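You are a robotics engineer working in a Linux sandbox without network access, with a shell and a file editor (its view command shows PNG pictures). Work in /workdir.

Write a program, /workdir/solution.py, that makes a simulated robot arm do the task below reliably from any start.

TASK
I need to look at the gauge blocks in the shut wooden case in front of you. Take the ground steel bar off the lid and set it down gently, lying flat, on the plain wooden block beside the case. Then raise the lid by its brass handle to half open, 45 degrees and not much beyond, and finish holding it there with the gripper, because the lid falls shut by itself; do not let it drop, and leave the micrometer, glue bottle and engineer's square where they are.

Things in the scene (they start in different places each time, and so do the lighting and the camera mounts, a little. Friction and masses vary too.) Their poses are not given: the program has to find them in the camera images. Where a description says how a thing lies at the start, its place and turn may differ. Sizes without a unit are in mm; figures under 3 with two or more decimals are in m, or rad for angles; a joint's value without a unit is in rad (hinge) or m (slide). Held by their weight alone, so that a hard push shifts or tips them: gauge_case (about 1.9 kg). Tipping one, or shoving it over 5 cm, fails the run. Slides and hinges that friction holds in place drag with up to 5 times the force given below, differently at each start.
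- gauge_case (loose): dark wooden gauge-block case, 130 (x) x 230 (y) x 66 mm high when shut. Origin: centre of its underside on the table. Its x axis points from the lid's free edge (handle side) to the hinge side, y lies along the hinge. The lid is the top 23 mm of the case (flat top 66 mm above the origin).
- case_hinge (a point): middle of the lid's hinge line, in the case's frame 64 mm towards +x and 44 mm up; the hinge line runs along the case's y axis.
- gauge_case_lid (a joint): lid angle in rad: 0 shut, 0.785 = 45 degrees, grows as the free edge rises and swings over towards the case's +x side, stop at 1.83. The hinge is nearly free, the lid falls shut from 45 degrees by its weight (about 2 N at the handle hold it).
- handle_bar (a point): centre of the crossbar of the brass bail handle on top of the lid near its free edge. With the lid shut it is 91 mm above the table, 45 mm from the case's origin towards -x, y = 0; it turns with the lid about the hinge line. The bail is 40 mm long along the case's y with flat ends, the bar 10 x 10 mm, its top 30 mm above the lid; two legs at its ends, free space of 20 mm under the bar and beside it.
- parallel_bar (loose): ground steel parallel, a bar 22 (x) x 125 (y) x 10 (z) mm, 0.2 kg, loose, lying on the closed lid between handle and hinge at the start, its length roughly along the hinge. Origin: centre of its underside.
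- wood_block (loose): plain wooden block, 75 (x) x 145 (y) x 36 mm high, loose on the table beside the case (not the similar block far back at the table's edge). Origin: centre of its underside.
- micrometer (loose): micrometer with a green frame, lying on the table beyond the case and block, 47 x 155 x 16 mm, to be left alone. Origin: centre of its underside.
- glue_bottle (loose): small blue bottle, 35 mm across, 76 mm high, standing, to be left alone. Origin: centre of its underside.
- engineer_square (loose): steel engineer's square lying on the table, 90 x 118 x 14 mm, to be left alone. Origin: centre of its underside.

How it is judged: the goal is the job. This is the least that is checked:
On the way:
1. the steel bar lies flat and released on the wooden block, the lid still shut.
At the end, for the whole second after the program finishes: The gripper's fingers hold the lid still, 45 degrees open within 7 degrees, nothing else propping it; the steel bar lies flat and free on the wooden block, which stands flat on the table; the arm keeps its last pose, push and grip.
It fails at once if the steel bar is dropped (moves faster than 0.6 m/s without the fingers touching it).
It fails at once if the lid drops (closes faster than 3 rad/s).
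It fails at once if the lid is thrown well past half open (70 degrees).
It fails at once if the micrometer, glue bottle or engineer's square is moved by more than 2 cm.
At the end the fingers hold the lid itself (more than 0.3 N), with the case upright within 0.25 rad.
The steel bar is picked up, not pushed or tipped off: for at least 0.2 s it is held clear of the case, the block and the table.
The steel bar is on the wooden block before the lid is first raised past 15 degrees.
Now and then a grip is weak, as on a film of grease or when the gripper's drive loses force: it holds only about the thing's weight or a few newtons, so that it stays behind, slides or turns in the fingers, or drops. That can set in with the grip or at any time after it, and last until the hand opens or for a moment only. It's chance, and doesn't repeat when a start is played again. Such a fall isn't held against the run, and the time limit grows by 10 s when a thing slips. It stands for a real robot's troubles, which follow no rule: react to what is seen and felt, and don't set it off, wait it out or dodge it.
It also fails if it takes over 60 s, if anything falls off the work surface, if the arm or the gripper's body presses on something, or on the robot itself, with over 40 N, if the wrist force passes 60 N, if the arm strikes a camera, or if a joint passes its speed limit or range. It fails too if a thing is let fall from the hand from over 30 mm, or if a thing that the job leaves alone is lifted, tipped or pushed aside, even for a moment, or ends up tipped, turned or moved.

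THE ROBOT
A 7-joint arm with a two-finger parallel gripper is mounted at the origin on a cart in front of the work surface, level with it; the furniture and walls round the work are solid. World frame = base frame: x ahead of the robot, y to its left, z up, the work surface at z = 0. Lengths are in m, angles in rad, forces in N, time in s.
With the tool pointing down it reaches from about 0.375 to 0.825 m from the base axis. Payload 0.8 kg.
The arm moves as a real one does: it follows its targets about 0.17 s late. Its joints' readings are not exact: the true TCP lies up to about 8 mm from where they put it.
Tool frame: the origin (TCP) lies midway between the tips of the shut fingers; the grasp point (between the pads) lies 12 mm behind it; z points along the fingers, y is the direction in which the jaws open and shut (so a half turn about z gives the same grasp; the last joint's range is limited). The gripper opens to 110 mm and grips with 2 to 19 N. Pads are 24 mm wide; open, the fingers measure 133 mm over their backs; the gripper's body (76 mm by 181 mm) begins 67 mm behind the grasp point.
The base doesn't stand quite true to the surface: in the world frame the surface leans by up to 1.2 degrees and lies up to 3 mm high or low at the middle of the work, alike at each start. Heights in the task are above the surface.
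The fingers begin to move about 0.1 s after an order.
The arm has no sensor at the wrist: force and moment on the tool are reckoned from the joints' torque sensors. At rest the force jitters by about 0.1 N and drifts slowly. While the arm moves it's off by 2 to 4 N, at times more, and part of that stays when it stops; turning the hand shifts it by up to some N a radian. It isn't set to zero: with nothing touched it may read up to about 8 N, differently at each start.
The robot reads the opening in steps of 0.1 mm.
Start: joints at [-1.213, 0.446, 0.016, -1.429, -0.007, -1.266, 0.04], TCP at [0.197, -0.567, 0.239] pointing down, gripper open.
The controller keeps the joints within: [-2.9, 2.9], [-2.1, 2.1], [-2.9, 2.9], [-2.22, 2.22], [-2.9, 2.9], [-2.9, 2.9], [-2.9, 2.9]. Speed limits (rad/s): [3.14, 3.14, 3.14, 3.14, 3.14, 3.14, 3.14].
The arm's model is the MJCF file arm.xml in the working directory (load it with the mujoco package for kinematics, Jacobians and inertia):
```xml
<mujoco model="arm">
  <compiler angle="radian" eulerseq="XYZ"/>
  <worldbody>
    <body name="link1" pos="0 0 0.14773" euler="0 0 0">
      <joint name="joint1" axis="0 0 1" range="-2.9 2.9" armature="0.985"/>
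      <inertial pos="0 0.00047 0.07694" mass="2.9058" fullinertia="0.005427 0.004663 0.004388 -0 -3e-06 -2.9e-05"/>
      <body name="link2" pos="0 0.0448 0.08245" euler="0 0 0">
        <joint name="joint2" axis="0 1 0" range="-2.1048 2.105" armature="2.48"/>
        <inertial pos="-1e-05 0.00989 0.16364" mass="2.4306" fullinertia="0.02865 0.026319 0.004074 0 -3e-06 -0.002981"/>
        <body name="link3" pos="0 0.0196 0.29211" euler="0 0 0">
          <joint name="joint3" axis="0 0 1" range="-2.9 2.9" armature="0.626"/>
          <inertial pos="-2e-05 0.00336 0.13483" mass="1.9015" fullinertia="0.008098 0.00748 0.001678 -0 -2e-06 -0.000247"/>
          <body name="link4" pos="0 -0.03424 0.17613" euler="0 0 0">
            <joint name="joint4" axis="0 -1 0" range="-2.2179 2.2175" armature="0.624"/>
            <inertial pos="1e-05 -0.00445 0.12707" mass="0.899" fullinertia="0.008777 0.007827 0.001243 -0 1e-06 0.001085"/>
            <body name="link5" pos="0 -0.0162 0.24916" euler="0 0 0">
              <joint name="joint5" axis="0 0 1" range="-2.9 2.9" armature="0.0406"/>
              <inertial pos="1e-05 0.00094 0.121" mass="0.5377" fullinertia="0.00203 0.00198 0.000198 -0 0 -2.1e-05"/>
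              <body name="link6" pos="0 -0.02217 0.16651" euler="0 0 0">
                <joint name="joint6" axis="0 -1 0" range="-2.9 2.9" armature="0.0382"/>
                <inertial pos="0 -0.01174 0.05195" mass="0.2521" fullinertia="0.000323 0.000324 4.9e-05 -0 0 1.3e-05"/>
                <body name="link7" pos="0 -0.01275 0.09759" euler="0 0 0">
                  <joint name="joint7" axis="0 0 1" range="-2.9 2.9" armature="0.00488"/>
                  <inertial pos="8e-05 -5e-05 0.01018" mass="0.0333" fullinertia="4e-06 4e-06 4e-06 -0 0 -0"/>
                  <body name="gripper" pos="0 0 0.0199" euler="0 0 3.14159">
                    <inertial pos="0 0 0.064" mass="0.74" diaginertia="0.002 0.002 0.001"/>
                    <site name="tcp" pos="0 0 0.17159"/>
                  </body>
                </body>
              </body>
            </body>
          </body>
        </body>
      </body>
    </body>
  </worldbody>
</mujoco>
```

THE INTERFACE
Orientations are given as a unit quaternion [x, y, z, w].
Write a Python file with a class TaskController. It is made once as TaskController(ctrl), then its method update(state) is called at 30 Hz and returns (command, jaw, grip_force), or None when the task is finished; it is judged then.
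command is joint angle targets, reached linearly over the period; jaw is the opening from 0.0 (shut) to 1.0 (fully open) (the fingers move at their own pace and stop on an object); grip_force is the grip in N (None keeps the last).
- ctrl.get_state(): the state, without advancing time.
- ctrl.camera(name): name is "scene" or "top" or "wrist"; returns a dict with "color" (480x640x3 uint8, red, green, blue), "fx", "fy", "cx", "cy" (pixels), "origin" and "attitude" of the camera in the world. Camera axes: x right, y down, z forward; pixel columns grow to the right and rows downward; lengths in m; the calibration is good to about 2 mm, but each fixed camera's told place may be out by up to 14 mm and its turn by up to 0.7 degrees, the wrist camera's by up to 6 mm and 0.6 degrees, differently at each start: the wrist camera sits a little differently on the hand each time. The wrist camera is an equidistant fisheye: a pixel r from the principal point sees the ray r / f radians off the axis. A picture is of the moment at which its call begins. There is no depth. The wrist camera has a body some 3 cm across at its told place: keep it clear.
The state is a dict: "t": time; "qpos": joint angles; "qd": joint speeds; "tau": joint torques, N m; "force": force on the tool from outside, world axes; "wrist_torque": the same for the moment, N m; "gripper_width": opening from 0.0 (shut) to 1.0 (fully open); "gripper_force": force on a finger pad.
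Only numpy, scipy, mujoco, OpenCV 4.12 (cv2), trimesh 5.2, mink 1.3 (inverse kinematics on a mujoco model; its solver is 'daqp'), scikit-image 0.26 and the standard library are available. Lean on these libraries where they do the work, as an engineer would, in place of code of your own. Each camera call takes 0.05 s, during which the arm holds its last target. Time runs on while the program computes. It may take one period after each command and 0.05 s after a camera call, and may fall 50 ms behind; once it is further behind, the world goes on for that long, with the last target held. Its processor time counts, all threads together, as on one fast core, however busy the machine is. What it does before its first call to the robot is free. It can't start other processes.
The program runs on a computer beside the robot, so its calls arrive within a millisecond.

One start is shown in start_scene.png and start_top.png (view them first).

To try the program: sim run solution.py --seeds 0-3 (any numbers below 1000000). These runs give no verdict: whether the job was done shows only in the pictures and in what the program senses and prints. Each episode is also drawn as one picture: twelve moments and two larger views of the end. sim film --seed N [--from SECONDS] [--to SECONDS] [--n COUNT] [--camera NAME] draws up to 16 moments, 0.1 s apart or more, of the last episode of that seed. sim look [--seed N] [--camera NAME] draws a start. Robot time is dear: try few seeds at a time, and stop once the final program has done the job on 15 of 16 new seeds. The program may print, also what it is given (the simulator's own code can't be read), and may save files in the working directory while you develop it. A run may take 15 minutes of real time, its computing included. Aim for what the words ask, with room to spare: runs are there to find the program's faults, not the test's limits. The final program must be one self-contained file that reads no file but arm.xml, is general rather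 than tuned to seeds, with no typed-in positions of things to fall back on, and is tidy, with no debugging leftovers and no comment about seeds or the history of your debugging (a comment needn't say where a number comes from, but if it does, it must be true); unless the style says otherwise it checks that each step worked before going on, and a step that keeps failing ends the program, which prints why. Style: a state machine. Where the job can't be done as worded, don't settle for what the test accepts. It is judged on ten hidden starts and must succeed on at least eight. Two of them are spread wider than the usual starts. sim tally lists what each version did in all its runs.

View /workdir/start_scene.png

View /workdir/start_top.png

```bash
cd /workdir; ls -la; sim --help; sim run --help; sim look --help; sim film --help; nproc; cat arm.xml | head -60
```

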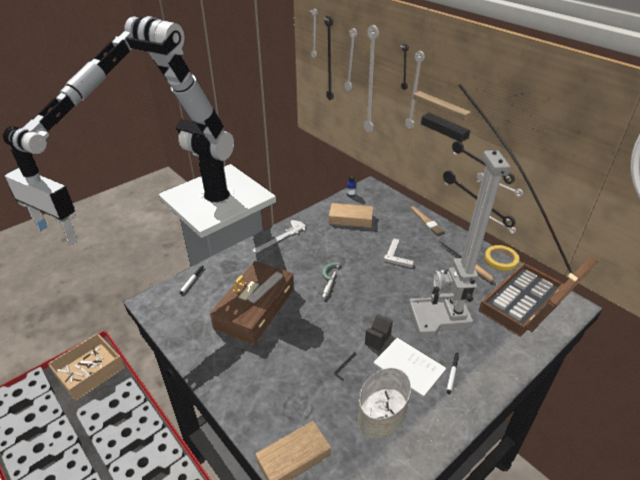

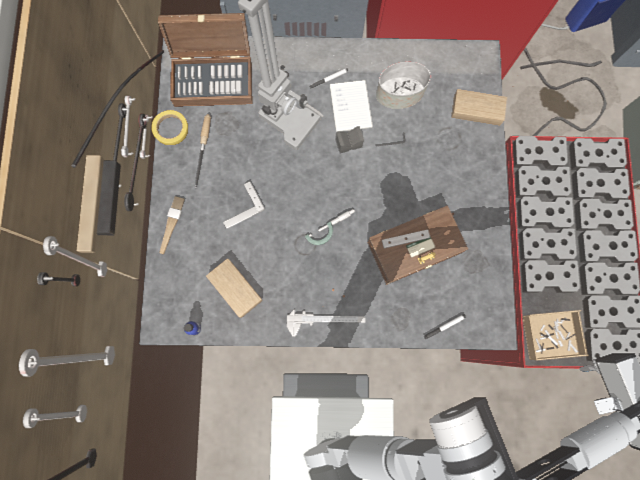

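```text
total 896
drwxr-xr-x  3 agent agent   4096 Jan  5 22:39 .
drwxr-xr-x 23 root  root    4096 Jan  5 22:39 ..
-rw-r--r--  1 agent agent   2380 Jan  1  1970 arm.xml
drwxr-xr-x  2 agent agent   4096 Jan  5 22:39 pics
-rw-r--r--  1 agent agent 474766 Jan  1  1970 start_scene.png
-rw-r--r--  1 agent agent 423388 Jan  1  1970 start_top.png
usage: sim [-h] {run,look,film,tally} ...

positional arguments:
  {run,look,film,tally}

options:
  -h, --help            show this help message and exit
usage: sim run [-h] [--seeds SEEDS] [--film] program

positional arguments:
  program

options:
  -h, --help     show this help message and exit
  --seeds SEEDS
  --film
usage: sim look [-h] [--seed SEED] [--camera CAMERA]

options:
  -h, --help       show this help message and exit
  --seed SEED
  --camera CAMERA
usage: sim film [-h] [--seed SEED] [--from START] [--to STOP] [--n N]
                [--camera CAMERA]

options:
  -h, --help       show this help message and exit
  --seed SEED
  --from START
  --to STOP
  --n N
  --camera CAMERA
4
<mujoco model="arm">
  <compiler angle="radian" eulerseq="XYZ"/>
  <worldbody>
    <body name="link1" pos="0 0 0.14773" euler="0 0 0">
      <joint name="joint1" axis="0 0 1" range="-2.9 2.9" armature="0.985"/>
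      <inertial pos="0 0.00047 0.07694" mass="2.9058" fullinertia="0.005427 0.004663 0.004388 -0 -3e-06 -2.9e-05"/>
      <body name="link2" pos="0 0.0448 0.08245" euler="0 0 0">
        <joint name="joint2" axis="0 1 0" range="-2.1048 2.105" armature="2.48"/>
        <inertial pos="-1e-05 0.00989 0.16364" mass="2.4306" fullinertia="0.02865 0.026319 0.004074 0 -3e-06 -0.002981"/>
        <body name="link3" pos="0 0.0196 0.29211" euler="0 0 0">
          <joint name="joint3" axis="0 0 1" range="-2.9 2.9" armature="0.626"/>
          <inertial pos="-2e-05 0.00336 0.13483" mass="1.9015" fullinertia="0.008098 0.00748 0.001678 -0 -2e-06 -0.000247"/>
          <body name="link4" pos="0 -0.03424 0.17613" euler="0 0 0">
            <joint name="joint4" axis="0 -1 0" range="-2.2179 2.2175" armature="0.624"/>
            <inertial pos="1e-05 -0.00445 0.12707" mass="0.899" fullinertia="0.008777 0.007827 0.001243 -0 1e-06 0.001085"/>
            <body name="link5" pos="0 -0.0162 0.24916" euler="0 0 0">
              <joint name="joint5" axis="0 0 1" range="-2.9 2.9" armature="0.0406"/>
              <inertial pos="1e-05 0.00094 0.121" mass="0.5377" fullinertia="0.00203 0.00198 0.000198 -0 0 -2.1e-05"/>
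              <body name="link6" pos="0 -0.02217 0.16651" euler="0 0 0">
                <joint name="joint6" axis="0 -1 0" range="-2.9 2.9" armature="0.0382"/>
                <inertial pos="0 -0.01174 0.05195" mass="0.2521" fullinertia="0.000323 0.000324 4.9e-05 -0 0 1.3e-05"/>
                <body name="link7" pos="0 -0.01275 0.09759" euler="0 0 0">
                  <joint name="joint7" axis="0 0 1" range="-2.9 2.9" armature="0.00488"/>
                  <inertial pos="8e-05 -5e-05 0.01018" mass="0.0333" fullinertia="4e-06 4e-06 4e-06 -0 0 -0"/>
                  <body name="gripper" pos="0 0 0.0199" euler="0 0 3.14159">
                    <inertial pos="0 0 0.064" mass="0.74" diaginertia="0.002 0.002 0.001"/>
                    <site name="tcp" pos="0 0 0.17159"/>
                  </body>
                </body>
              </body>
            </body>
          </body>
        </body>
      </body>
    </body>
  </worldbody>
</mujoco>
```

```bash
cd /workdir; for s in 1 2 3 4 5 6; do sim look --seed $s --camera top; done; sim look --seed 1 --camera wrist; ls pics; sim tally
```

```text
picture: /workdir/pics/look_1.png
picture: /workdir/pics/look_2.png
picture: /workdir/pics/look_3.png
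picture: /workdir/pics/look_4.png
picture: /workdir/pics/look_5.png
picture: /workdir/pics/look_6.png
picture: /workdir/pics/look_7.png
look_1.png
look_2.png
look_3.png
look_4.png
look_5.png
look_6.png
look_7.png
no runs yet
```

```bash
cd /workdir; python -c "
import cv2,numpy as np
im=[cv2.imread(f'pics/look_{i}.png') for i in range(1,7)]
print(im[0].shape)
cv2.imwrite('m.png',np.vstack([np.hstack(im[i:i+2]) for i in (0,2,4)]))"
```

View /workdir/m.png

View /workdir/pics/look_7.png

```text
(480, 640, 3)
```

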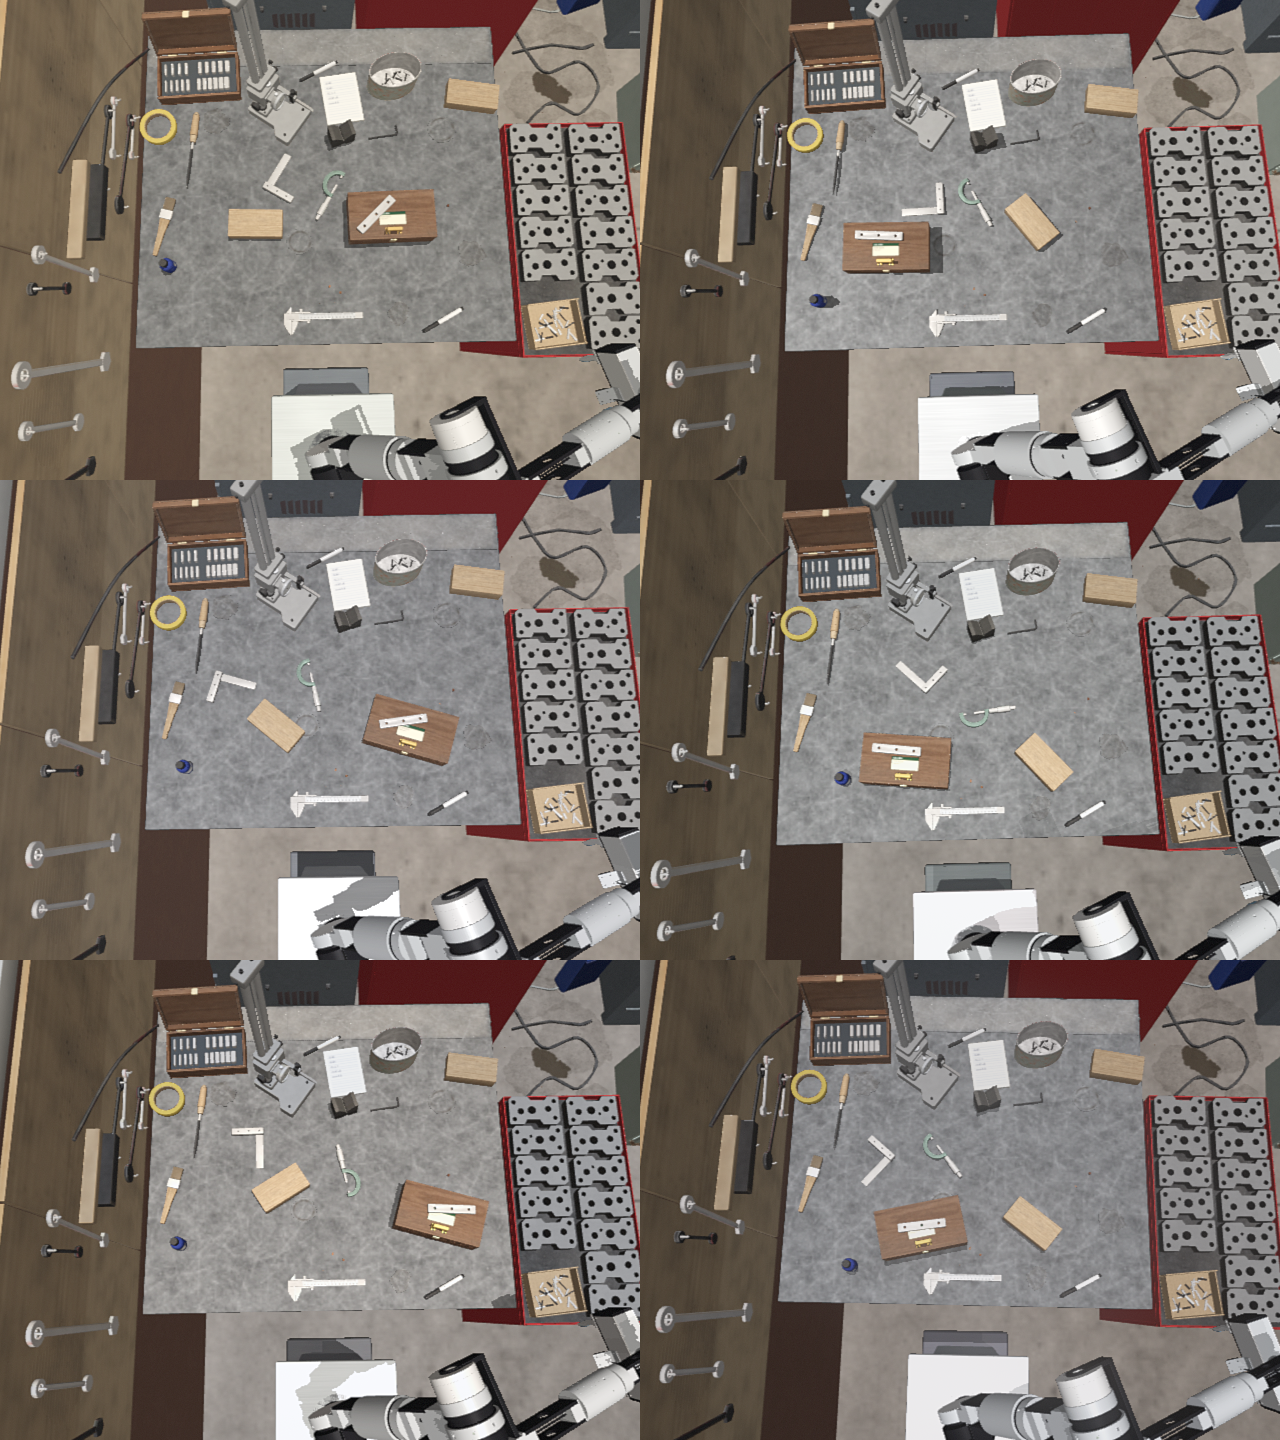

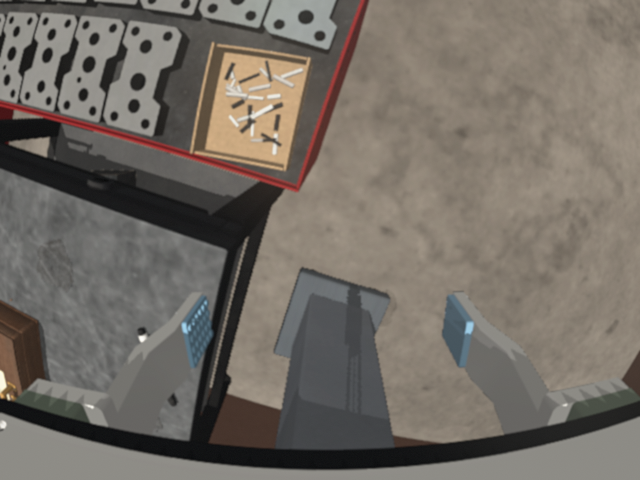

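```bash
cd /workdir; mkdir -p data; cat > probe0.py <<'E'
import numpy as np, pickle, mujoco, time
from scipy.spatial.transform import Rotation as R
class TaskController:
    def __init__(s,c):
        s.c=c
    def update(s,st):
        d={n:s.c.camera(n) for n in ('top','scene','wrist')}
        d['st']=st
        pickle.dump(d,open(f'data/start_{time.time_ns()}.pkl','wb'))
        print(st)
        for n in ('top','scene','wrist'): print(n,{k:v for k,v in d[n].items() if k!='color'})
        m=mujoco.MjModel.from_xml_path('arm.xml');D=mujoco.MjData(m);D.qpos[:]=st['qpos'];mujoco.mj_forward(m,D)
        T=D.site_xmat[0].reshape(3,3);p=D.site_xpos[0]
        print(p,T); print(T.T@(d['wrist']['origin']-p), T.T@R.from_quat(d['wrist']['attitude']).as_matrix())
        return None
E
sim run probe0.py --seeds 0-1; ls data
```

```text
seed 0: ran (1.45 s)
  peaks (forces smoothed over 0.04 s; joint_speed as a share of its limit): {'wrist_N': 0.07, 'joint_speed': 0.0}
  printed:
    {'t': 0.0, 'qpos': array([-1.21282681,  0.44683897,  0.01565693, -1.43009822, -0.00683176,
           -1.26619928,  0.04040375]), 'qd': array([-1.16046550e-03, -3.20733340e-04, -9.23393446e-04, -2.48986270e-05,
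            4.06961554e-04,  1.34120787e-03,  1.70475314e-04]), 'tau': array([ -1.07604471, -22.52187866,  -1.60818211,   8.27096497,
            -0.86981307,   0.25773602,   0.11014572]), 'force': array([ 1.68122679,  1.51927972, -2.43558121]), 'wrist_torque': array([ 0.25322969, -0.17398992,  0.06516911]), 'gripper_force': 0.0, 'gripper_width': 0.9998543335761106}
    top {'fx': 507.3229404704606, 'fy': 507.3229404704606, 'cx': 317.7694431887382, 'cy': 250.5387674683833, 'origin': array([0.32762818, 0.07018099, 1.38212268]), 'attitude': array([-0.70372835,  0.70519763, -0.0648414 ,  0.05708157])}
    scene {'fx': 510.0888446873531, 'fy': 510.0888446873531, 'cx': 316.2364740403586, 'cy': 240.9700406017741, 'origin': array([ 1.42107886, -0.7213651 ,  1.07636176]), 'attitude': array([ 0.82802193,  0.36485284, -0.18852019, -0.38173582])}
    wrist {'fx': 371.64829954431775, 'fy': 371.64829954431775, 'cx': 328.6428657868688, 'cy': 242.160385591935, 'origin': array([ 0.22473944, -0.64041906,  0.38895772]), 'attitude': array([-0.16446659,  0.97546948,  0.14430061, -0.02423564])}
    [ 0.19651612 -0.56653612  0.23776404] [[ 3.27585480e-01 -9.44821495e-01 -3.10329789e-04]
     [-9.44820359e-01 -3.27585571e-01  1.47763752e-03]
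     [-1.49776325e-03 -1.90846694e-04 -9.99998860e-01]]
    [ 0.07882521 -0.00249187 -0.15131145] [[ 2.89097842e-04 -9.57612413e-01 -2.88059685e-01]
     [ 9.99999958e-01  2.74460386e-04  9.12003954e-05]
     [-8.27365837e-06 -2.88059699e-01  9.57612453e-01]]
seed 1: ran (1.45 s)
  peaks (forces smoothed over 0.04 s; joint_speed as a share of its limit): {'wrist_N': 0.07, 'joint_speed': 0.0}
  printed:
    {'t': 0.0, 'qpos': array([-1.21282443,  0.44684116,  0.01565361, -1.43010059, -0.00683109,
           -1.26619298,  0.04039904]), 'qd': array([-1.00661908e-03,  6.99814725e-05,  1.08383185e-03,  8.85249224e-04,
            5.39024354e-04,  5.42624867e-04,  4.71888485e-04]), 'tau': array([ 9.43330297e-01, -2.18074774e+01, -3.91900130e-02,  6.65013769e+00,
           -1.41039316e-01, -2.84021411e-01,  1.16935154e-02]), 'force': array([-0.24674739, -2.66903349, -0.66098217]), 'wrist_torque': array([-0.00828727, -0.00095765, -0.02553668]), 'gripper_force': 0.0, 'gripper_width': 0.9998543335761106}
    top {'fx': 507.3229404704606, 'fy': 507.3229404704606, 'cx': 317.7694431887382, 'cy': 250.5387674683833, 'origin': array([0.31735843, 0.06241384, 1.37150055]), 'attitude': array([-0.69870453,  0.71151836, -0.05576818,  0.04943194])}
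    scene {'fx': 510.0888446873531, 'fy': 510.0888446873531, 'cx': 316.2364740403586, 'cy': 240.9700406017741, 'origin': array([ 1.44063698, -0.70069044,  1.07090599]), 'attitude': array([ 0.82916908,  0.37292448, -0.17628826, -0.37726438])}
    wrist {'fx': 371.64829954431775, 'fy': 371.64829954431775, 'cx': 328.6428657868688, 'cy': 242.160385591935, 'origin': array([ 0.22474094, -0.64041853,  0.38895364]), 'attitude': array([-0.16446659,  0.97546948,  0.14430061, -0.02423564])}
    [ 0.1965162  -0.56653677  0.23776188] [[ 3.27589169e-01 -9.44820216e-01 -3.10399979e-04]
     [-9.44819082e-01 -3.27589261e-01  1.47575893e-03]
     [-1.49601057e-03 -1.90170819e-04 -9.99998863e-01]]
    [ 0.07882482 -0.00249318 -0.15130938] [[ 2.85194235e-04 -9.57611910e-01 -2.88061363e-01]
     [ 9.99999959e-01  2.70918607e-04  8.94230930e-05]
     [-7.59143554e-06 -2.88061377e-01  9.57611948e-01]]
2 run
start_1799213747597663056.pkl
start_1799213748523353841.pkl
```

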